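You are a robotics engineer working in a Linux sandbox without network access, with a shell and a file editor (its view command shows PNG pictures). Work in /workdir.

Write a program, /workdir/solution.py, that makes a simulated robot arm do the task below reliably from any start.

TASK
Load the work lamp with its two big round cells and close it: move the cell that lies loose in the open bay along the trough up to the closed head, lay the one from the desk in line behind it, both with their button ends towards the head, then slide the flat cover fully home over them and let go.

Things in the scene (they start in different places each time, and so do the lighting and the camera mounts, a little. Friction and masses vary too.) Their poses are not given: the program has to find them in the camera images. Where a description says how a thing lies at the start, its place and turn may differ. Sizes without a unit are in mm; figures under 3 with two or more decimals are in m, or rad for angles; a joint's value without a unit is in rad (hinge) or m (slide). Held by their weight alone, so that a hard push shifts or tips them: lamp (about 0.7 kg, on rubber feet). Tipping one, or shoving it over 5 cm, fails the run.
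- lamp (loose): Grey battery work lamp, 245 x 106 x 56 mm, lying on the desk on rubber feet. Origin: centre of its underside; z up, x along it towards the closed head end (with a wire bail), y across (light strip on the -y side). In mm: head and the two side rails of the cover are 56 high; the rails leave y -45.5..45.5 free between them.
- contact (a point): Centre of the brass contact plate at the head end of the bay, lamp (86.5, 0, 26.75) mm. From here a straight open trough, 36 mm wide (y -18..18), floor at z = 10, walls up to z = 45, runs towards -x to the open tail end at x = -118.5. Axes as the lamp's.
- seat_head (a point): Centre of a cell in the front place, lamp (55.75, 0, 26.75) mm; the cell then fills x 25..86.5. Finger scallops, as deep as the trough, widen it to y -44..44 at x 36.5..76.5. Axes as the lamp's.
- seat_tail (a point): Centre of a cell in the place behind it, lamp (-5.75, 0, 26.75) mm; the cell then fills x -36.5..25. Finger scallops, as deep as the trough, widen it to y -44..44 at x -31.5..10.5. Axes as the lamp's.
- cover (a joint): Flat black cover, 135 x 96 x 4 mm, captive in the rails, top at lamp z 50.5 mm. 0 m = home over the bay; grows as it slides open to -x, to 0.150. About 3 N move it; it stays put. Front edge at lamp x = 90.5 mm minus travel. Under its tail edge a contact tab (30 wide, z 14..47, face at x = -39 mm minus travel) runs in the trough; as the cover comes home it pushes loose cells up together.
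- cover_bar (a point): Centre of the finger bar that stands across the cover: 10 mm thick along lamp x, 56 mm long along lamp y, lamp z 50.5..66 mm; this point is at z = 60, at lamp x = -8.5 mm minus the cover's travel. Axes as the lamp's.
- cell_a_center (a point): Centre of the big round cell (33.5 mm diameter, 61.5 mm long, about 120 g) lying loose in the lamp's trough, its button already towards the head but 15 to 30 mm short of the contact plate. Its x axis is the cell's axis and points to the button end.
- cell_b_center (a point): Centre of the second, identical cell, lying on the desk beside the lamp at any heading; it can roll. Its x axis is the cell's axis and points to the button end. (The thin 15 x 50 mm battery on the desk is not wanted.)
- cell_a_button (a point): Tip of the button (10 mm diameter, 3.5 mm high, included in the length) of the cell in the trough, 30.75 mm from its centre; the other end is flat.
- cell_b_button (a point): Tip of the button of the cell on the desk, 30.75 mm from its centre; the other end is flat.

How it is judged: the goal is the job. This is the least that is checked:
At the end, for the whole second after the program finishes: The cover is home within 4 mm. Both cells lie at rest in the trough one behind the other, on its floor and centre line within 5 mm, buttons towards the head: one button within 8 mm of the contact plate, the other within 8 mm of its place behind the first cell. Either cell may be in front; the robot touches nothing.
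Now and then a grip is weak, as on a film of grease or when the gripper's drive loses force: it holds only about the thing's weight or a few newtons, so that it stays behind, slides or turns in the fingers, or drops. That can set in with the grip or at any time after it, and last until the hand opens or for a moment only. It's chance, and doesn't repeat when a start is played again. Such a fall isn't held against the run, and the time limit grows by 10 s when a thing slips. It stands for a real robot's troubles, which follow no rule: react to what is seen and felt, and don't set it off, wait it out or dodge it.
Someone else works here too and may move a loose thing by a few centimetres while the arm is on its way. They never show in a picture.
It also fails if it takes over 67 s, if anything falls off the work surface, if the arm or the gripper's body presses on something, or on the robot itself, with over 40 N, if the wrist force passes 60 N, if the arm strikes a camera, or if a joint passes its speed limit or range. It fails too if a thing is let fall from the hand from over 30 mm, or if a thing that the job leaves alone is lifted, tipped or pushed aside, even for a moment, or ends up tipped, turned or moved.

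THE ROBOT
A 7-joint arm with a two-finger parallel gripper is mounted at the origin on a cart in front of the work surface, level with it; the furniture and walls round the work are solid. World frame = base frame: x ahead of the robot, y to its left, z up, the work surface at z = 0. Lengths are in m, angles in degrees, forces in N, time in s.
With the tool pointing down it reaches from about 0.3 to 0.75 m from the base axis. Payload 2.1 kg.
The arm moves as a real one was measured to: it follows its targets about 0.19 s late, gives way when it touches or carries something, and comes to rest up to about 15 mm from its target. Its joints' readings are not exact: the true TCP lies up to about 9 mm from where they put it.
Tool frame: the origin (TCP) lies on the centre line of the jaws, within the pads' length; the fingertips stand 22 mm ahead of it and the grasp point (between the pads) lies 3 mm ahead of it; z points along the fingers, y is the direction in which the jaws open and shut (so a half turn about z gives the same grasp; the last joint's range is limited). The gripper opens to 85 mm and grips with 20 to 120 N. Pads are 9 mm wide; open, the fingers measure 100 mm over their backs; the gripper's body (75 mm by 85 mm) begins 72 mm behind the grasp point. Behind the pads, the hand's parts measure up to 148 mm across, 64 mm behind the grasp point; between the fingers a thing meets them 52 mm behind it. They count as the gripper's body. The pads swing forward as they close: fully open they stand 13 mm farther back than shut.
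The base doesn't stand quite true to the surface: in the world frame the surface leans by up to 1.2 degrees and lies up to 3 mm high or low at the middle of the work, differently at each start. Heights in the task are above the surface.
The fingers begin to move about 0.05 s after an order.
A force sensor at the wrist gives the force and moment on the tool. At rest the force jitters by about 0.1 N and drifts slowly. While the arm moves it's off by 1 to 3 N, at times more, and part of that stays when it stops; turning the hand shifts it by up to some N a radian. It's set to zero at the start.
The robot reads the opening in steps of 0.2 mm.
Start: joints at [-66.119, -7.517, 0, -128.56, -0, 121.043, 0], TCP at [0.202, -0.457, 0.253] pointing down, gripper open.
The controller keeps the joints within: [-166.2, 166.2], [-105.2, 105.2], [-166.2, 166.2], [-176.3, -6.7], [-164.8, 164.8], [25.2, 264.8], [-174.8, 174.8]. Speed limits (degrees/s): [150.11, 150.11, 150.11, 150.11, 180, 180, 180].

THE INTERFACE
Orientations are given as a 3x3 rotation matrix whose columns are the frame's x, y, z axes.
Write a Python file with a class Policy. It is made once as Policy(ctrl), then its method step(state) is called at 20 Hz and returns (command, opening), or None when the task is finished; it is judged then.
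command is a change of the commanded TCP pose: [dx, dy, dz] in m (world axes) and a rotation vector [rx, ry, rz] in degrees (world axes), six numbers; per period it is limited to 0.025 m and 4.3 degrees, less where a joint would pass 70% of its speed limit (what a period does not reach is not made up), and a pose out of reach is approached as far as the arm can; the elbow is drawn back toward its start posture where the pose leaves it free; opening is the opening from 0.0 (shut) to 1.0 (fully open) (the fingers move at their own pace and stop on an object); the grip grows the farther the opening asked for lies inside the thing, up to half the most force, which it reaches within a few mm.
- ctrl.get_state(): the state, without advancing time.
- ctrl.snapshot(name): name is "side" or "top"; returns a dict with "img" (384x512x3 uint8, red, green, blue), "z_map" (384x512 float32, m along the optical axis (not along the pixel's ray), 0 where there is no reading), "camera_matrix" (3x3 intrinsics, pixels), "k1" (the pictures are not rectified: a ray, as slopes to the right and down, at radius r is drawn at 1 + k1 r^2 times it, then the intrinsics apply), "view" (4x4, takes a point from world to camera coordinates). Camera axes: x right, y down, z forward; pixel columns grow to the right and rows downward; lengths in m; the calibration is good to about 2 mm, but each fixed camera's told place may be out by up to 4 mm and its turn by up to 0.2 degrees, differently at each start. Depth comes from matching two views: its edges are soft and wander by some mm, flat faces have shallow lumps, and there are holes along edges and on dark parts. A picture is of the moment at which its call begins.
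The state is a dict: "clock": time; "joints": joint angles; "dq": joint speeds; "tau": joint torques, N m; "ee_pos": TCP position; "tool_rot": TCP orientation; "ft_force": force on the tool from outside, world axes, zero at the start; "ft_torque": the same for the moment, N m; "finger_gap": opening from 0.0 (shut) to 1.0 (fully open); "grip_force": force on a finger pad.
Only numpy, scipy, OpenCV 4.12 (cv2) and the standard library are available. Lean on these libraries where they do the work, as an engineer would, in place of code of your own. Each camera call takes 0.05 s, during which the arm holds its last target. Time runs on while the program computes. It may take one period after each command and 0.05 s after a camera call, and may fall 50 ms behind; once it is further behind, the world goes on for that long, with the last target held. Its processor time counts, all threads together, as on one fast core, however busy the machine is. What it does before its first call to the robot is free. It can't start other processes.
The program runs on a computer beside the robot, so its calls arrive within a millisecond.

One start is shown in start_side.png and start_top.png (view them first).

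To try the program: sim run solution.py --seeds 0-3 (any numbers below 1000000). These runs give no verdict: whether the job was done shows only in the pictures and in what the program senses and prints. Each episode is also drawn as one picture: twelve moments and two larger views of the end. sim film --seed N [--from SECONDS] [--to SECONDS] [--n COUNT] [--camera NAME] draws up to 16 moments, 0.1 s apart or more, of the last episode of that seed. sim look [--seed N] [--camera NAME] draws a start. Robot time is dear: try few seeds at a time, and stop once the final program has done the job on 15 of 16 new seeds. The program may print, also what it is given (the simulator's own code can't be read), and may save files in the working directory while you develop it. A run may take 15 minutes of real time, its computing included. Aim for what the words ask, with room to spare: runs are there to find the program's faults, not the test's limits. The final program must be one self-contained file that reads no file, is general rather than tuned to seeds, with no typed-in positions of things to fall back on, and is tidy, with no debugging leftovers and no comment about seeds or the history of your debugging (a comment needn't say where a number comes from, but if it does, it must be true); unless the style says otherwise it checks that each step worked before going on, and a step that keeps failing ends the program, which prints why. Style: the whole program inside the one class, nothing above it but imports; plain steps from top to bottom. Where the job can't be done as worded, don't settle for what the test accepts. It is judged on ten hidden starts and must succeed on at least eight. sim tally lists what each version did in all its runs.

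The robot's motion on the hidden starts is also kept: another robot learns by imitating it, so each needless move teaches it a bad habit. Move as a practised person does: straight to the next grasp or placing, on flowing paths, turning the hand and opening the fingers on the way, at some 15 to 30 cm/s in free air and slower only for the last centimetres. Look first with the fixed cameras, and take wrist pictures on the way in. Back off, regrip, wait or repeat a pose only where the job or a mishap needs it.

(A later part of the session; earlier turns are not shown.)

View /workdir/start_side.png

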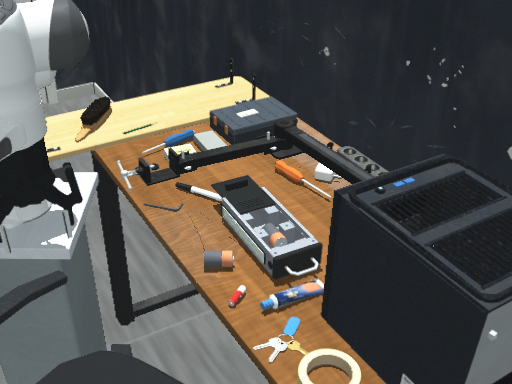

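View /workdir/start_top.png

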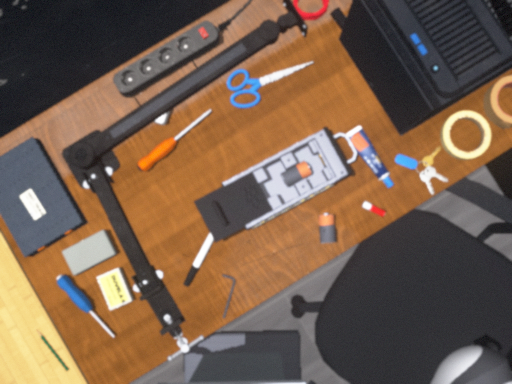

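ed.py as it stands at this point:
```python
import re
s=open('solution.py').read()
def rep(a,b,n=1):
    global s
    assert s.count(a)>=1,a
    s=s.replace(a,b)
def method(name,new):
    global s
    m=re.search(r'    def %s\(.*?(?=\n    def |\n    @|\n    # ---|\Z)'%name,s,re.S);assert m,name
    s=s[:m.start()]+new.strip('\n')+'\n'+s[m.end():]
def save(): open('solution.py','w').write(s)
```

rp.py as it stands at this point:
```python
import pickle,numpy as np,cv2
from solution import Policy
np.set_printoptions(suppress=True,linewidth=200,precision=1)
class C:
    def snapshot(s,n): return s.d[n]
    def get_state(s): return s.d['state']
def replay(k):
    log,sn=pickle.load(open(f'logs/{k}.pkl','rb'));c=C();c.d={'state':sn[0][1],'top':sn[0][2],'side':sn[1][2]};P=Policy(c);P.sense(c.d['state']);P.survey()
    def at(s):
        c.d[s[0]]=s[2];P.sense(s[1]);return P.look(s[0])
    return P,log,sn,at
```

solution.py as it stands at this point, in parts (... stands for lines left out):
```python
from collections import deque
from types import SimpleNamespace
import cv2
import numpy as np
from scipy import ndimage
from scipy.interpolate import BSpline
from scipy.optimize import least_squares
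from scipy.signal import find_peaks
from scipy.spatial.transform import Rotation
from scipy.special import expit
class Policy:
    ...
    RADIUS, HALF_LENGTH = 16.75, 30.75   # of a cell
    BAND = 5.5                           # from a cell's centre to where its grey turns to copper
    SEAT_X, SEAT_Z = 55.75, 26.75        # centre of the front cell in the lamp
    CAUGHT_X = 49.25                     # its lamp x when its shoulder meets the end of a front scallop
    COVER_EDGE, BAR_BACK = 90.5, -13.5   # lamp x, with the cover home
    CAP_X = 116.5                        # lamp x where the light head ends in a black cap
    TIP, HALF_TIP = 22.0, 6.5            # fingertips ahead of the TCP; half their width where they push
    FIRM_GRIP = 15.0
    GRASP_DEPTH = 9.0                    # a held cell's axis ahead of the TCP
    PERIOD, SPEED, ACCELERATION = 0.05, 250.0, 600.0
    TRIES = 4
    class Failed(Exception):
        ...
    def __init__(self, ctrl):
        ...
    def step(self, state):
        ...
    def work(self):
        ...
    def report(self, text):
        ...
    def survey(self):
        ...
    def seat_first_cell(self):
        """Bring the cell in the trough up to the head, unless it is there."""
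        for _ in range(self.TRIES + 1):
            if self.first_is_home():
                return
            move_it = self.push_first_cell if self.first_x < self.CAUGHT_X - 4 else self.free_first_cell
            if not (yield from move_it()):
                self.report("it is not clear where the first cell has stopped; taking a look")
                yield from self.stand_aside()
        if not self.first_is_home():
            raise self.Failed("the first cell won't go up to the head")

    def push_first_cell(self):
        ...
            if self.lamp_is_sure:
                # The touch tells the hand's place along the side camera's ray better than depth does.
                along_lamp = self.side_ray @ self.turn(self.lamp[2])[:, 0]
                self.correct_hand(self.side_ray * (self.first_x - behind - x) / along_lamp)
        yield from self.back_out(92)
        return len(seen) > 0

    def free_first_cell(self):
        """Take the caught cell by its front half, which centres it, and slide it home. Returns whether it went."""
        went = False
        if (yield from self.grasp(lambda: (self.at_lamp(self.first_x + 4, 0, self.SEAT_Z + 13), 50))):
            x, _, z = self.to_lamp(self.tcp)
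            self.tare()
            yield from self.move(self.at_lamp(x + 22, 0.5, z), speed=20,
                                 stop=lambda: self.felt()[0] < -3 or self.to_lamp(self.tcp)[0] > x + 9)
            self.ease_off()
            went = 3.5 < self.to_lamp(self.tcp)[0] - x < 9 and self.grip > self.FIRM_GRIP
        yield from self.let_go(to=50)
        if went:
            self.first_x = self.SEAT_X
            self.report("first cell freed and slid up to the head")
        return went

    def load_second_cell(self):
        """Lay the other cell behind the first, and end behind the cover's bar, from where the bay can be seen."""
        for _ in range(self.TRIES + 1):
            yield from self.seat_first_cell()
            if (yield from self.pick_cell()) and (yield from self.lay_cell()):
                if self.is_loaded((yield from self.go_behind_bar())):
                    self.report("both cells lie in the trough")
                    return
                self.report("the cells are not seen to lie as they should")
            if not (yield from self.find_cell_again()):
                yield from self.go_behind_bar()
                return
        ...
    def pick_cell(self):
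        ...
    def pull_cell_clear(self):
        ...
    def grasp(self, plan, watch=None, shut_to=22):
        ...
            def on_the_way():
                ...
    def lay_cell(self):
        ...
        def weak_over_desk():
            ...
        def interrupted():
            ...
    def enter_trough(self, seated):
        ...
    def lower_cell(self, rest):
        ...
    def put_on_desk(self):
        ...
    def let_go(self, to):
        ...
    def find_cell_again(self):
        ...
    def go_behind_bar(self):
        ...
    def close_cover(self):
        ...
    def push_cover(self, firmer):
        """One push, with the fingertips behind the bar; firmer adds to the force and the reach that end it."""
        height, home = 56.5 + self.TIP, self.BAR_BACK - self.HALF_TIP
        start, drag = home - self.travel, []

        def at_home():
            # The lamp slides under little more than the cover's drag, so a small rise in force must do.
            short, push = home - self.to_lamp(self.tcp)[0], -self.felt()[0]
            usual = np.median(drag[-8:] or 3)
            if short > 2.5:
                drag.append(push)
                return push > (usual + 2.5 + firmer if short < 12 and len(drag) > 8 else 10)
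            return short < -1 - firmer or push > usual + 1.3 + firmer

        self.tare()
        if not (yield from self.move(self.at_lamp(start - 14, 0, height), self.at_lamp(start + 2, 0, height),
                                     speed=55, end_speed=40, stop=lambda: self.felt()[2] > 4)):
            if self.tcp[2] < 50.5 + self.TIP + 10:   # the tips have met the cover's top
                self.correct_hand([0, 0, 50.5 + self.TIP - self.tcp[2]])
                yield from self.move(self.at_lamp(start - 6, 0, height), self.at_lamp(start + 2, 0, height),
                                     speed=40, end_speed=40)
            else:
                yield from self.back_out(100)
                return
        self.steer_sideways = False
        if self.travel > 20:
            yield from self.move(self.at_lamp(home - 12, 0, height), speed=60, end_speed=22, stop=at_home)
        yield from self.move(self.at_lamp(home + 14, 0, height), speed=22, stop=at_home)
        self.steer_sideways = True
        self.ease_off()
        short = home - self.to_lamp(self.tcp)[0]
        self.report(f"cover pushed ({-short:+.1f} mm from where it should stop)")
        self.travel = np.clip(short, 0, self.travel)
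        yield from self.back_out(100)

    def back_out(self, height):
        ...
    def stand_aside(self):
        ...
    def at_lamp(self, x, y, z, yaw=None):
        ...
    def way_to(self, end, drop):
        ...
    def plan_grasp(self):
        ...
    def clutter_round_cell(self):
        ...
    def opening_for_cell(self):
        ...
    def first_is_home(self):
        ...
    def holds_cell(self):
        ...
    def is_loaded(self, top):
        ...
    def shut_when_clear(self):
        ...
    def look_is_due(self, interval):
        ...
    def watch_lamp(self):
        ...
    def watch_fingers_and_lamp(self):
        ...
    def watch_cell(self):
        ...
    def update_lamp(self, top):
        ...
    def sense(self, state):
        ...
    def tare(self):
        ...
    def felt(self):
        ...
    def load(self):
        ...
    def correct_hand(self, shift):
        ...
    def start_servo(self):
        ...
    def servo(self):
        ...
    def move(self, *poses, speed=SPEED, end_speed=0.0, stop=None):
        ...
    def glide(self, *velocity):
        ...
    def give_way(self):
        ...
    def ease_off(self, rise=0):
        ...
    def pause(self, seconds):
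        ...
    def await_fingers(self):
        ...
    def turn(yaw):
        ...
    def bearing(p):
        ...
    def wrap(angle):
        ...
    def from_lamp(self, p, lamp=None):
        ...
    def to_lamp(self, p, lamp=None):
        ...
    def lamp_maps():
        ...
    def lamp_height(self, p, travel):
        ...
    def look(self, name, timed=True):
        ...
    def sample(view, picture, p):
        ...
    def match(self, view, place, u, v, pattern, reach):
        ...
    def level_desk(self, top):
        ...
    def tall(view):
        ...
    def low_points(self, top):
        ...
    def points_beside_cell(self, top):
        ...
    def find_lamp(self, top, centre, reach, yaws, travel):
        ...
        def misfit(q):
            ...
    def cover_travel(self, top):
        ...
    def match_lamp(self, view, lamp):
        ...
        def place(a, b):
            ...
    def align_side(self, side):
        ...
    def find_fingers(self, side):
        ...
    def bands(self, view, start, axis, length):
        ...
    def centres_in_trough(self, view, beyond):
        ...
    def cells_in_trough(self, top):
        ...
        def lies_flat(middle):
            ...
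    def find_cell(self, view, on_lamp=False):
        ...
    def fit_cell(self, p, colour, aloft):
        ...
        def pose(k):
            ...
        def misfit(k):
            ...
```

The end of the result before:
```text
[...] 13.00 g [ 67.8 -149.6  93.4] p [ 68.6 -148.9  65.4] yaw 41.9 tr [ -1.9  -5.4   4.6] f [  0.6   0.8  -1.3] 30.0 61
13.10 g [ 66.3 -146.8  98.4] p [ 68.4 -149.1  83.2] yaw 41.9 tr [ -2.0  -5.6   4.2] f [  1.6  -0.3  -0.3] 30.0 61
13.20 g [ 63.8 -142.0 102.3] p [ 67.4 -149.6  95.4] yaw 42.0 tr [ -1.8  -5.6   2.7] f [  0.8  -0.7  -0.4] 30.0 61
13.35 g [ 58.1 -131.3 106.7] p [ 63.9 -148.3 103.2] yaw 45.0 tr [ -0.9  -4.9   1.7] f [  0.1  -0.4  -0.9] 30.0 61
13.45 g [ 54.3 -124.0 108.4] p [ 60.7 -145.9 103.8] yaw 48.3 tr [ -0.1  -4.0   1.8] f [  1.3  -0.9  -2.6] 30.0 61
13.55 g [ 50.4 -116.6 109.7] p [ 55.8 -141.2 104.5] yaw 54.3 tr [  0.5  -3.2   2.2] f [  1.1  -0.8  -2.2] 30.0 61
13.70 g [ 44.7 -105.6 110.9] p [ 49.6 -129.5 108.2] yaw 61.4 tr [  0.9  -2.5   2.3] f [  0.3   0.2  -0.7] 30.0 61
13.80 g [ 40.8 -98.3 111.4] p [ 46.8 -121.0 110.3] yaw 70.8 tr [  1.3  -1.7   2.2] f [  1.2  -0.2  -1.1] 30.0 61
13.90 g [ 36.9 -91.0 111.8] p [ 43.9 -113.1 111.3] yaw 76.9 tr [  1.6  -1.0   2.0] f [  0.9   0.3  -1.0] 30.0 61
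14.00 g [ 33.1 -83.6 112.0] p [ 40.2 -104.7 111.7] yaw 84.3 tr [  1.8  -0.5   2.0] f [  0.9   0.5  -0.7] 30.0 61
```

```bash
cd /workdir && cat > an.py <<'E'
import pickle,sys,numpy as np
from solution import Policy as P
np.set_printoptions(suppress=True,linewidth=200,precision=1,formatter={'float':'{:5.1f}'.format})
for n in map(int,sys.argv[1:]):
    log,sn=pickle.load(open(f'logs/{n}.pkl','rb'))
    def L(l): return (l['tcp']-np.r_[l['lamp'][:2],0])@P.turn(l['lamp'][2])
    R=P.turn(log[0]['lamp'][2])
    i=[k for k in range(1,len(log)) if log[k]['op']==9 and np.abs(log[k]['hs']-log[k-1]['hs']).max()>0]
    if not i: print(n,'none');continue
    i=i[0]; corr=(log[i]['hs']-log[i-1]['hs'])@R
    j=[k for k in range(1,len(log)) if log[k]['op']==50 and log[k-1]['op']==22 and L(log[k])[0]<20][-1]
    ys=[L(log[k])[1] for k in (j-14,j-10,j-6,j-1)]; fy=[log[k]['f'][1] for k in (j-14,j-10,j-6,j-1)]
    print(n,'yaw %.0f'%log[0]['lamp'][2],'push end',L(log[i-1]),'f',log[i]['f'],'corr',corr,'lay y',np.array(ys),'fy',np.array(fy))
E
python an.py 22 23 24 25 26 27 28 29 30 31 32 33 34 35 36
```

```text
22 yaw -76 push end [ 21.9   2.6  52.9] f [ -3.3  -1.6   2.9] corr [ -3.5   1.2  -2.3] lay y [  0.5   1.2   1.3   1.3] fy [  0.0  -0.2   0.3  -0.3]
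23 yaw -63 push end [ 19.3   2.2  52.6] f [ -3.1   0.1   0.8] corr [ -0.9   0.5  -0.6] lay y [ -2.8  -0.7  -0.6  -0.4] fy [  0.2  -1.0  -0.6  -0.4]
24 yaw -68 push end [ 18.7   2.3  53.3] f [ -2.1  -1.2   2.8] corr [ -0.7   0.3  -0.4] lay y [  1.3   1.1   0.5   0.4] fy [  0.1  -0.3  -0.1  -0.7]
25 yaw -72 push end [ 19.7   2.1  52.8] f [ -1.8  -0.9   1.3] corr [ -1.9   0.8  -1.2] lay y [  0.2   0.3   0.4   0.6] fy [  0.8   0.6   0.4  -0.4]
26 yaw -58 push end [ 19.5   2.1  52.1] f [ -2.2  -0.7   1.0] corr [ -1.4   0.9  -1.0] lay y [  1.6   1.6   1.5   1.5] fy [ -0.2  -0.7  -0.0  -0.2]
27 yaw -58 push end [ 18.7   2.2  52.9] f [ -2.9  -0.8   2.1] corr [ -0.3   0.2  -0.2] lay y [  1.3   1.2   0.7   0.2] fy [ -1.0  -0.3  -0.5  -1.2]
28 yaw -72 push end [ 20.1   2.4  52.7] f [ -3.1  -1.3   2.1] corr [ -1.8   0.7  -1.1] lay y [  1.2   1.3   1.3   1.3] fy [  1.2   1.0   0.9  -0.1]
29 yaw -72 push end [ 19.2   2.3  52.7] f [ -3.1  -1.4   2.2] corr [ -0.8   0.3  -0.5] lay y [  0.9   1.0   1.0   1.0] fy [  0.9   1.4   0.5   0.2]
30 yaw -58 push end [ 14.0   0.6  52.9] f [ -2.4  -1.8   2.4] corr [ -2.4   1.6  -1.7] lay y [  2.3   2.3   2.2   2.1] fy [ -0.9  -0.5  -0.2   0.2]
31 yaw -60 push end [ 19.5   1.5  52.3] f [ -2.2  -0.6   1.3] corr [ -1.7   1.1  -1.2] lay y [  0.4   0.4   0.4   0.4] fy [ -0.8  -0.1  -0.6  -0.8]
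32 yaw -71 push end [ 21.0   1.9  52.8] f [ -2.9  -1.4   3.1] corr [ -2.5   0.9  -1.6] lay y [  1.7   1.6   1.0   0.5] fy [  0.5   0.6   0.5   0.1]
33 yaw -77 push end [ 19.6   1.6  53.4] f [ -2.3  -2.1   3.2] corr [ -1.9   0.6  -1.2] lay y [ -0.5  -0.4  -0.3  -0.2] fy [ -0.3  -1.4  -1.8  -2.8]
34 yaw -74 push end [ 13.9   0.4  53.1] f [ -1.7  -1.5   2.4] corr [ -2.9   0.9  -1.9] lay y [  2.3   2.4   2.3   2.2] fy [ -0.0  -0.4  -0.1  -0.3]
35 yaw -55 push end [ 18.2   1.9  52.7] f [ -3.0  -0.4   1.4] corr [  0.2  -0.2   0.2] lay y [  0.1   0.5   1.0   1.4] fy [ -0.4  -0.5  -0.6  -0.9]
36 yaw -60 push end [ 20.6   1.3  52.3] f [ -2.9  -0.3   1.4] corr [ -2.3   1.4  -1.6] lay y [ -1.1  -1.0  -0.9  -0.4] fy [ -0.9  -0.5  -0.8  -1.1]
```

```bash
cd /workdir && python - <<'E'
from ed import *
method("free_first_cell",'''
    def free_first_cell(self):
        """Take the caught cell by its front half and slide it home: along one wall, or else along the other,
        its nose turned a little off that wall. Returns whether it went."""
        went = False
        if (yield from self.grasp(lambda: (self.at_lamp(self.first_x + 4, 1, self.SEAT_Z + 13), 50))):
            x, _, z = self.to_lamp(self.tcp)
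            self.tare()
            for side in (1, -1):
                askew = [0, 0, 0, -0.8 * side]
                yield from self.move(self.at_lamp(x, 3 * side, z) + askew, speed=20)
                yield from self.move(self.at_lamp(x + 22, 3 * side, z) + askew, speed=15,
                                     stop=lambda: self.felt()[0] < -2.3 or self.to_lamp(self.tcp)[0] > x + 6)
                self.ease_off()
                went = self.to_lamp(self.tcp)[0] > x + 3.5 and self.grip > self.FIRM_GRIP
                if went or self.grip < self.FIRM_GRIP:
                    break
        yield from self.let_go(to=50)
        if went:
            self.first_x = self.SEAT_X
            self.report("first cell freed and slid up to the head")
        return went
''')
rep("""        height, home = 56.5 + self.TIP, self.BAR_BACK - self.HALF_TIP
""","""        # The tips sink as they go, so that their friction on the bar holds the lamp down instead of lifting it.
        height, low, home = 58.5 + self.TIP, 54 + self.TIP, self.BAR_BACK - self.HALF_TIP
""")
rep("self.at_lamp(home - 12, 0, height), speed=60","self.at_lamp(home - 12, 0, low + 1), speed=60")
rep("self.at_lamp(home + 14, 0, height), speed=22","self.at_lamp(home + 14, 0, low), speed=22")
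save()
E
cat solution.py devtail.py > dev.py; sim run dev.py --seeds 7,10 | grep -v fingers
```

```text
seed 7: ran (21.09 s, 0.39 s of it while the program computed)
  peaks (forces smoothed over 0.04 s; joint_speed as a share of its limit): {'wrist_N': 5.65, 'joint_speed': 0.37}
  printed:
      5.5 s  first cell pushed up to the head
     12.5 s  second cell set down in the trough
     14.3 s  both cells lie in the trough
     17.8 s  cover pushed (+0.4 mm from where it should stop)
     19.7 s  the cover is seen -0.8 mm open
     19.7 s  both cells are in and the cover is home
    log 37 lamp [624.6 -43.8 -71.6] travel 138 A 54.8 cell [ 480.  -35.   17. -144.] hs [ 0.4  6.2 -2. ]
seed 10: ran (31.02 s, 0.38 s of it while the program computed)
  peaks (forces smoothed over 0.04 s; joint_speed as a share of its limit): {'wrist_N': 7.55, 'joint_speed': 0.34}
  printed:
      4.7 s  the first cell has caught
      9.7 s  it is not clear where the first cell has stopped; taking a look
     15.5 s  first cell freed and slid up to the head
     21.9 s  second cell set down in the trough
     23.7 s  the lamp is seen 3 mm from where it was
     24.1 s  both cells lie in the trough
     27.7 s  cover pushed (+0.2 mm from where it should stop)
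     29.6 s  the cover is seen -0.2 mm open
     29.6 s  both cells are in and the cover is home
    log 38 lamp [ 558.3 -120.3  -73.8] travel 144 A 54.5 cell [ 444. -214.   17.  -47.] hs [ 1.3  9.  -7.9]
seed 7 drawn, picture: /workdir/pics/film_54_7.png
seed 10 drawn, picture: /workdir/pics/film_54_10.png
2 run
```

```bash
cd /workdir && python lg.py 38 6.8 10 2; echo; python lg.py 38 13.6 15.8 1; echo;  python lg.py 37 14.8 18.2 2; python - <<'E'
from rp import *
for n in (37,38):
  P,log,sn,at=replay(n)
  for s in sn:
    v=at(s)
    if s[0]=='top' and s[1]['clock']>5: print(s[0],round(s[1]['clock'],1),P.cells_in_trough(v), P.match_lamp(v,P.lamp))
E
```

```text
 6.83 g [ 53.3   1.0  39.8] p [ 55.6   3.5  42.2] yaw  0.0 tr [ -1.3   1.7   2.2] f [ -0.3  -0.2  -1.1] 49.9  0
 6.93 g [ 53.3   1.0  39.8] p [ 55.5   3.6  39.7] yaw -0.0 tr [ -2.0   1.0   2.4] f [ -0.0  -0.1  -0.9] 49.9  0
 7.03 g [ 53.3   1.0  39.8] p [ 55.5   4.1  39.6] yaw -0.0 tr [ -2.6   0.1   2.2] f [ -0.1   0.1  -0.5] 49.9  0
 7.13 g [ 53.3   1.0  39.8] p [ 55.5   4.6  39.7] yaw -0.0 tr [ -3.2  -1.0   2.1] f [ -0.2  -0.0  -0.8] 49.9  0
 7.23 g [ 53.3   1.0  39.8] p [ 55.4   4.9  39.6] yaw  0.0 tr [ -3.8  -2.1   2.2] f [  0.1  -0.0  -0.8] 49.9  0
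 7.33 g [ 53.3   1.0  39.8] p [ 55.2   4.7  39.0] yaw  0.0 tr [ -4.3  -3.0   2.5] f [ -0.2   0.0  -0.4] 49.9  0
 7.43 g [ 53.3   1.0  39.8] p [ 54.9   4.1  38.1] yaw  0.0 tr [ -4.7  -3.7   3.2] f [ -0.1  -0.3  -0.8] 49.9  0
 7.53 g [ 53.3   1.0  39.8] p [ 54.7   3.5  37.2] yaw  0.0 tr [ -5.0  -4.2   4.0] f [ -0.3  -0.2  -0.2] 49.9  0
 7.63 g [ 53.3   1.0  39.8] p [ 54.5   3.0  36.7] yaw  0.0 tr [ -5.3  -4.7   4.9] f [ -0.2  -0.2  -0.8] 49.9  0
 7.73 g [ 53.3   1.0  39.8] p [ 54.5   2.9  36.5] yaw -0.0 tr [ -5.6  -5.2   5.8] f [ -0.2  -0.6  -0.2] 36.6  0
 7.83 g [ 53.3   1.0  39.8] p [ 54.8   2.9  37.7] yaw  0.0 tr [ -6.1  -5.8   6.1] f [ -0.0  -0.2  -1.6] 29.7 61
 7.93 g [ 53.5   1.5  39.3] p [ 54.3   2.0  37.8] yaw  0.0 tr [ -6.3  -5.9   6.5] f [  0.4   0.4  -1.5] 29.7 61
 8.03 g [ 54.0   2.5  38.3] p [ 53.6   1.3  37.0] yaw -0.0 tr [ -6.2  -5.8   7.5] f [  0.3   0.3  -1.2] 29.7 61
 8.13 g [ 54.3   3.0  37.8] p [ 53.5   1.4  37.1] yaw -0.1 tr [ -6.2  -5.8   8.1] f [  0.1   0.3  -1.2] 29.7 61
 8.23 g [ 55.8   3.0  37.8] p [ 53.5   1.4  37.0] yaw -0.1 tr [ -6.0  -5.5   8.4] f [  0.0   0.3  -0.9] 29.7 61
 8.33 g [ 57.3   3.0  37.8] p [ 53.5   1.4  37.0] yaw -0.2 tr [ -5.8  -4.9   8.4] f [ -0.2   0.4  -1.0] 29.7 61
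 8.43 g [ 58.8   3.0  37.8] p [ 53.9   1.3  37.1] yaw -0.3 tr [ -5.4  -4.3   8.6] f [ -0.1   0.7  -1.1] 29.7 61
 8.53 g [ 60.3   3.0  37.8] p [ 54.8   0.8  37.1] yaw -0.4 tr [ -4.8  -3.6   8.8] f [ -0.9   0.5  -1.2] 29.7 61
 8.63 g [ 61.8   3.0  37.8] p [ 54.8   0.7  37.1] yaw -0.6 tr [ -3.6  -3.0   9.0] f [ -1.2   0.6  -0.9] 29.7 61
 8.73 g [ 63.3   3.0  37.8] p [ 55.0   0.7  37.1] yaw -0.6 tr [ -2.0  -2.4   9.2] f [ -1.7   1.0  -1.4] 29.7 61
 8.83 g [ 55.0   0.2  37.3] p [ 55.2   0.8  37.2] yaw -0.8 tr [ -0.1  -1.9   9.3] f [ -2.6   0.7  -2.0] 29.7 61
 8.93 g [ 54.8  -0.9  37.5] p [ 55.3   0.8  37.3] yaw -0.9 tr [  2.1  -1.4   9.4] f [ -2.8   0.4  -2.0] 29.7 61
 9.03 g [ 54.5  -2.0  37.6] p [ 55.0   0.8  37.4] yaw -0.8 tr [  3.8  -1.3   9.4] f [ -1.2   0.7  -1.8] 29.7 61
 9.13 g [ 54.3  -3.0  37.8] p [ 55.0   0.4  38.0] yaw -0.7 tr [  3.6  -1.6   9.2] f [ -2.0   1.1  -2.1] 29.7 61
 9.23 g [ 55.8  -3.0  37.8] p [ 54.9   0.2  38.7] yaw -0.3 tr [  3.1  -2.2   8.7] f [ -1.5   2.6  -2.6] 29.7 61
 9.33 g [ 57.3  -3.0  37.8] p [ 54.8   0.3  39.5] yaw  0.0 tr [  2.9  -3.2   8.1] f [ -1.7   2.6  -3.1] 29.7 61
 9.43 g [ 58.8  -3.0  37.8] p [ 54.9   0.3  39.6] yaw  0.2 tr [  3.2  -4.1   7.6] f [ -2.2   2.6  -2.6] 29.7 61
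 9.53 g [ 55.2   0.1  39.7] p [ 55.2   0.1  39.7] yaw  0.4 tr [  3.9  -4.9   7.1] f [ -2.7   2.8  -2.1] 29.7 61
 9.63 g [ 55.2   0.1  39.7] p [ 56.4  -0.3  39.8] yaw  0.6 tr [  4.5  -5.5   6.6] f [ -0.8   1.3  -0.5] 35.6  0
 9.73 g [ 55.2   0.1  44.2] p [ 59.5  -1.9  40.6] yaw  0.6 tr [  3.6  -5.2   5.9] f [  0.3   0.6  -0.3] 49.4  0
 9.83 g [ 55.2   0.1  54.7] p [ 61.6  -2.9  41.7] yaw  0.7 tr [  1.3  -4.0   5.2] f [  0.2   0.2  -0.5] 49.9  0
 9.93 g [ 55.2   0.1  71.2] p [ 61.9  -3.1  44.8] yaw  0.7 tr [ -0.6  -3.1   4.9] f [  0.3  -0.0  -1.3] 49.9  0

13.63 g [ 54.0   1.0  42.8] p [ 54.1   1.6  61.1] yaw -0.7 tr [  5.2   0.1   3.0] f [ -0.7  -1.4   0.6] 49.9  0
13.68 g [ 54.0   1.0  40.8] p [ 54.3   1.7  58.4] yaw -0.7 tr [  5.1   0.0   2.5] f [ -1.0  -1.6   0.3] 49.9  0
13.73 g [ 54.0   1.0  40.2] p [ 54.5   1.8  55.1] yaw -0.6 tr [  5.1  -0.1   2.1] f [ -0.9  -1.3  -0.2] 49.9  0
13.78 g [ 54.0   1.0  39.8] p [ 54.7   1.9  51.3] yaw -0.6 tr [  4.9  -0.2   1.9] f [ -0.4  -1.5  -0.1] 49.9  0
13.83 g [ 54.0   1.0  39.8] p [ 54.8   1.9  47.5] yaw -0.5 tr [  4.8  -0.3   1.8] f [ -0.2  -0.8  -0.7] 49.9  0
13.88 g [ 54.0   1.0  39.8] p [ 54.8   1.7  44.0] yaw -0.5 tr [  4.7  -0.4   1.9] f [ -1.0  -1.2  -1.0] 49.9  0
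13.93 g [ 54.0   1.0  39.8] p [ 54.7   1.5  41.4] yaw -0.4 tr [  4.6  -0.4   2.1] f [ -0.8  -1.3  -0.7] 49.9  0
13.98 g [ 54.0   1.0  39.8] p [ 54.7   1.4  39.7] yaw -0.4 tr [  4.6  -0.4   2.4] f [ -1.0  -1.7  -0.5] 49.9  0
14.03 g [ 54.0   1.0  39.8] p [ 54.7   1.4  38.8] yaw -0.4 tr [  4.5  -0.5   2.6] f [ -0.8  -1.4  -0.8] 44.0  0
14.08 g [ 54.0   1.0  39.8] p [ 54.9   1.5  38.6] yaw -0.4 tr [  4.3  -0.6   2.6] f [ -0.7  -1.4  -0.6] 36.6  0
14.13 g [ 54.0   1.0  39.8] p [ 55.1   1.8  39.0] yaw -0.3 tr [  4.1  -0.8   2.5] f [ -2.3  -3.3   6.5] 30.0 55
14.18 g [ 54.0   1.0  39.8] p [ 55.6   2.4  39.7] yaw -0.3 tr [  3.7  -1.1   2.2] f [ -0.2  -0.7  -1.1] 29.5 61
14.23 g [ 54.0   1.0  39.8] p [ 55.7   2.4  39.7] yaw -0.2 tr [  3.4  -1.4   2.1] f [ -0.9  -0.9  -1.6] 29.5 61
14.28 g [ 54.5   1.5  39.7] p [ 55.8   2.3  39.7] yaw -0.2 tr [  3.1  -1.5   2.1] f [  0.1   0.1  -1.6] 29.5 61
14.33 g [ 54.9   2.0  39.7] p [ 55.9   2.3  39.7] yaw -0.2 tr [  2.9  -1.6   2.1] f [ -0.3   0.3  -1.6] 29.5 61
14.38 g [ 55.4   2.5  39.7] p [ 56.0   2.2  39.7] yaw -0.1 tr [  2.6  -1.8   2.2] f [ -0.1  -0.0  -1.6] 31.0 34
14.43 g [ 55.8   3.0  39.7] p [ 56.0   2.2  39.7] yaw -0.1 tr [  2.4  -1.8   2.2] f [ -0.2   0.2  -1.7] 31.7 22
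14.48 g [ 56.6   3.0  39.7] p [ 56.0   2.2  39.7] yaw -0.1 tr [  2.2  -1.9   2.2] f [ -0.0   0.1  -1.8] 31.7 22
14.53 g [ 57.3   3.0  39.7] p [ 56.0   2.2  39.7] yaw -0.1 tr [  2.1  -1.8   2.2] f [ -0.0   0.0  -1.7] 31.7 22
14.58 g [ 58.1   3.0  39.7] p [ 56.0   2.2  39.7] yaw -0.1 tr [  2.0  -1.7   2.2] f [  0.1   0.1  -1.6] 31.7 22
14.63 g [ 58.8   3.0  39.7] p [ 56.0   2.2  39.7] yaw -0.1 tr [  2.1  -1.6   2.2] f [ -0.1  -0.1  -1.8] 31.7 22
14.68 g [ 59.6   3.0  39.7] p [ 56.0   2.3  39.7] yaw -0.1 tr [  2.2  -1.4   2.2] f [ -0.1  -0.1  -1.7] 31.7 22
14.73 g [ 60.3   3.0  39.7] p [ 56.0   2.3  39.7] yaw -0.1 tr [  2.4  -1.3   2.2] f [ -0.1  -0.0  -1.6] 31.7 22
14.78 g [ 61.1   3.0  39.7] p [ 56.1   2.3  39.7] yaw -0.1 tr [  2.7  -1.1   2.2] f [ -0.2  -0.2  -1.9] 31.7 22
14.83 g [ 61.8   3.0  39.7] p [ 56.2   2.2  39.7] yaw -0.1 tr [  3.1  -1.0   2.2] f [ -0.3  -0.1  -1.7] 31.7 22
14.88 g [ 62.6   3.0  39.7] p [ 56.4   2.2  39.7] yaw -0.1 tr [  3.6  -0.9   2.2] f [ -0.1   0.2  -1.7] 31.7 22
14.93 g [ 63.3   3.0  39.7] p [ 56.8   2.2  39.7] yaw -0.2 tr [  4.1  -0.8   2.2] f [ -0.3   0.0  -1.9] 31.7 22
14.98 g [ 64.1   3.0  39.7] p [ 57.4   2.1  39.8] yaw -0.2 tr [  4.6  -0.6   2.2] f [ -0.2   0.2  -1.9] 31.7 22
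15.03 g [ 64.8   3.0  39.7] p [ 58.2   2.0  39.8] yaw -0.3 tr [  5.0  -0.5   2.2] f [ -0.1   0.5  -2.0] 31.7 22
15.08 g [ 65.6   3.0  39.7] p [ 59.1   1.9  39.9] yaw -0.3 tr [  5.4  -0.3   2.1] f [  0.2   0.2  -1.5] 31.7 22
15.13 g [ 66.3   3.0  39.7] p [ 60.0   2.0  40.0] yaw -0.4 tr [  5.7  -0.2   2.1] f [ -1.3   0.4  -1.1] 31.7 22
15.18 g [ 67.1   3.0  39.7] p [ 60.3   2.1  39.9] yaw -0.4 tr [  6.3  -0.2   2.1] f [ -1.9  -0.6  -0.7] 31.7 22
15.23 g [ 67.8   3.0  39.7] p [ 60.4   2.2  39.7] yaw -0.4 tr [  7.0  -0.1   2.1] f [ -2.0  -0.8  -0.8] 31.7 22
15.28 g [ 68.6   3.0  39.7] p [ 60.7   2.2  39.6] yaw -0.4 tr [  7.8  -0.1   2.2] f [ -2.2  -0.7  -0.8] 31.7 22
15.33 g [ 69.3   3.0  39.7] p [ 61.2   2.3  39.5] yaw -0.4 tr [  8.6  -0.0   2.2] f [ -2.2  -1.0  -0.8] 31.7 22
15.38 g [ 61.9   2.3  39.5] p [ 61.9   2.3  39.5] yaw -0.5 tr [  9.3   0.0   2.3] f [ -2.3  -1.1  -0.6] 31.7 22
15.43 g [ 61.9   2.3  39.5] p [ 63.0   2.4  39.5] yaw -0.5 tr [  9.8   0.1   2.3] f [ -2.1  -1.1  -0.4] 31.7 22
15.48 g [ 61.9   2.3  39.5] p [ 64.3   2.5  39.4] yaw -0.6 tr [ 10.2   0.1   2.4] f [  0.1   0.5  -1.0] 37.6  0
15.58 g [ 61.9   2.3  45.5] p [ 66.1   2.3  39.9] yaw -0.6 tr [  9.9   0.1   2.2] f [  0.5   0.2  -0.6] 45.0  0
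15.63 g [ 61.9   2.3  50.0] p [ 66.2   2.3  39.9] yaw -0.7 tr [  9.3   0.2   2.1] f [  0.1  -0.2  -1.0] 49.9  0
15.68 g [ 61.9   2.3  56.0] p [ 66.3   2.3  39.9] yaw -0.7 tr [  8.7   0.2   2.0] f [ -0.1   0.0  -0.8] 49.9  0
15.73 g [ 61.9   2.3  63.5] p [ 66.3   2.4  40.2] yaw -0.7 tr [  8.0   0.2   2.2] f [ -0.3  -0.2  -1.5] 49.9  0
15.78 g [ 61.9   2.3  72.5] p [ 66.6   2.8  41.4] yaw -0.7 tr [  7.3   0.2   2.7] f [ -1.1  -0.2  -3.1] 49.9  1

14.81 g [-155.8  -0.0  80.5] p [-170.4  -1.2  82.9] yaw -0.1 tr [ -0.7   2.3  -0.5] f [  0.4   0.6  -0.5]  0.0  0
14.91 g [-152.8   0.0  80.4] p [-165.6  -1.8  79.1] yaw -0.5 tr [ -0.1   2.6   0.4] f [  0.8   0.8   0.7]  0.0  0
15.01 g [-146.8   0.0  80.3] p [-160.5  -2.3  77.8] yaw -0.9 tr [  0.5   2.6   1.1] f [  1.3   0.5  -0.6]  0.0  0
15.11 g [-140.8   0.0  80.1] p [-156.4  -1.9  78.5] yaw -1.2 tr [  1.5   2.6   1.3] f [ -1.1  -0.1  -0.9] -0.0  1
15.21 g [-134.8   0.0  80.0] p [-154.3  -1.8  78.4] yaw -1.2 tr [  3.5   2.6   1.6] f [ -1.8  -0.2  -1.0] -0.0  1
15.31 g [-128.8   0.0  79.8] p [-150.7  -1.8  78.4] yaw -1.0 tr [  5.9   2.6   2.1] f [ -1.7  -0.6   0.1] -0.0  1
15.41 g [-122.8   0.0  79.6] p [-144.6  -1.8  78.5] yaw -0.7 tr [  7.9   2.6   2.4] f [ -2.5  -0.9  -0.9] -0.0  1
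15.51 g [-116.8   0.0  79.5] p [-136.4  -1.8  78.5] yaw -0.6 tr [  9.1   2.6   2.7] f [ -2.6  -1.1  -0.6] -0.0  1
15.61 g [-110.8   0.0  79.3] p [-127.4  -1.8  78.5] yaw -0.4 tr [  9.6   2.6   3.0] f [ -1.9  -1.4  -1.4] -0.0  1
15.71 g [-104.8   0.0  79.1] p [-118.6  -1.8  78.5] yaw -0.3 tr [  9.6   2.6   3.2] f [ -1.9  -0.4  -0.8] -0.0  1
15.81 g [-98.8   0.0  78.9] p [-110.9  -1.8  78.5] yaw -0.2 tr [  9.2   2.6   3.4] f [ -1.5  -1.3  -0.6] -0.0  1
15.91 g [-92.8   0.0  78.8] p [-104.2  -1.8  78.5] yaw -0.1 tr [  8.7   2.6   3.5] f [ -1.9  -1.7   0.1] -0.0  1
16.01 g [-86.8   0.0  78.6] p [-98.3  -1.8  78.5] yaw -0.0 tr [  8.2   2.6   3.6] f [ -2.3  -2.5   0.1] -0.0  1
16.11 g [-80.8   0.0  78.4] p [-92.7  -1.8  78.5] yaw  0.1 tr [  7.8   2.6   3.7] f [ -2.3  -2.0  -0.0] -0.0  1
16.21 g [-74.8   0.0  78.2] p [-87.2  -1.8  78.5] yaw  0.1 tr [  7.5   2.6   3.7] f [ -1.5  -1.7  -0.5] -0.0  1
16.31 g [-68.8   0.0  78.1] p [-81.4  -1.8  78.6] yaw  0.2 tr [  7.2   2.6   3.6] f [ -1.8  -1.7  -0.1] -0.0  1
16.41 g [-62.8   0.0  77.9] p [-75.4  -1.9  78.6] yaw  0.2 tr [  6.9   2.6   3.5] f [ -1.5  -1.4  -0.1] -0.0  1
16.51 g [-56.8   0.0  77.7] p [-69.4  -1.9  78.6] yaw  0.2 tr [  6.6   2.6   3.4] f [ -2.1  -1.5   0.7] -0.0  1
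16.61 g [-50.8   0.0  77.5] p [-63.5  -1.9  78.6] yaw  0.2 tr [  6.4   2.6   3.2] f [ -1.7  -1.5   0.0] -0.0  1
16.71 g [-44.8   0.0  77.4] p [-57.7  -1.9  78.6] yaw  0.2 tr [  6.2   2.6   3.0] f [ -1.8  -1.4   0.5] -0.0  1
16.81 g [-38.8   0.0  77.2] p [-51.8  -1.9  78.6] yaw  0.1 tr [  6.1   2.6   2.7] f [ -1.7  -1.1   1.1] -0.0  1
16.91 g [-33.1   0.0  77.0] p [-46.0  -1.9  78.6] yaw  0.1 tr [  6.0   2.6   2.4] f [ -1.8  -2.3   1.4] -0.0  1
17.01 g [-30.9  -0.0  77.0] p [-40.1  -1.9  78.6] yaw  0.1 tr [  5.9   2.6   2.0] f [ -1.5  -1.9   1.7] -0.0  2
17.11 g [-28.7  -0.0  76.9] p [-34.5  -1.9  78.6] yaw  0.0 tr [  5.8   2.6   1.6] f [ -1.8  -1.5   1.3] -0.0  2
17.21 g [-26.5  -0.0  76.8] p [-30.3  -1.9  78.5] yaw  0.0 tr [  5.7   2.6   1.2] f [ -1.2  -1.5   2.2] -0.0  2
17.31 g [-24.3  -0.0  76.7] p [-27.7  -1.7  78.4] yaw  0.0 tr [  5.5   2.6   0.8] f [ -1.3  -1.6   2.4] -0.0  2
17.41 g [-22.1  -0.0  76.6] p [-26.0  -1.3  78.1] yaw  0.0 tr [  5.3   2.6   0.5] f [ -1.5  -2.0   2.1] -0.0  2
17.51 g [-19.9  -0.0  76.5] p [-24.4  -1.0  77.8] yaw  0.1 tr [  5.3   2.6   0.2] f [ -1.7  -1.9   1.6] -0.0  2
17.61 g [-17.7  -0.0  76.5] p [-22.7  -0.7  77.6] yaw  0.1 tr [  5.3   2.6  -0.0] f [ -1.7  -1.8   2.4] -0.0  2
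17.71 g [-15.5  -0.0  76.4] p [-20.6  -0.6  77.5] yaw  0.0 tr [  5.3   2.6  -0.3] f [ -1.5  -1.8   2.3] -0.0  2
17.81 g [-23.4  -0.6  79.9] p [-19.4  -0.5  77.6] yaw  0.0 tr [  5.6   3.0  -0.6] f [ -3.1  -1.9   2.3] -0.0  2
17.91 g [-27.7  -0.6  89.3] p [-19.5  -0.5  77.5] yaw  0.0 tr [  6.8   3.0  -0.8] f [ -2.6  -1.6   2.5] -0.0  2
18.01 g [-28.6  -0.6 100.0] p [-19.6  -0.5  78.0] yaw  0.1 tr [  6.5   2.9  -0.2] f [ -0.6  -0.2  -1.1] -0.0  1
18.11 g [-28.7  -0.6 117.7] p [-19.5   0.1  82.0] yaw  0.1 tr [  4.8   2.7   1.3] f [  0.9   0.6  -1.9]  0.0  0
top 8.6 [np.float64(54.25)] [-0.3  0.9]
top 9.0 [np.float64(54.25)] [-0.3  0.9]
top 9.4 [np.float64(54.25)] [-0.3  0.9]
top 9.8 [np.float64(54.25)] [-0.3  0.9]
top 10.2 [] [0. 0.]
top 10.6 [] [0. 0.]
top 14.3 [np.float64(-9.75), np.float64(54.75)] [-0.3  0.9]
Traceback (most recent call last):
  File "<stdin>", line 6, in <module>
  File "/workdir/solution.py", line 834, in match_lamp
    raise self.Failed("the lamp's faces can't be made out")
solution.Policy.Failed: the lamp's faces can't be made out
```

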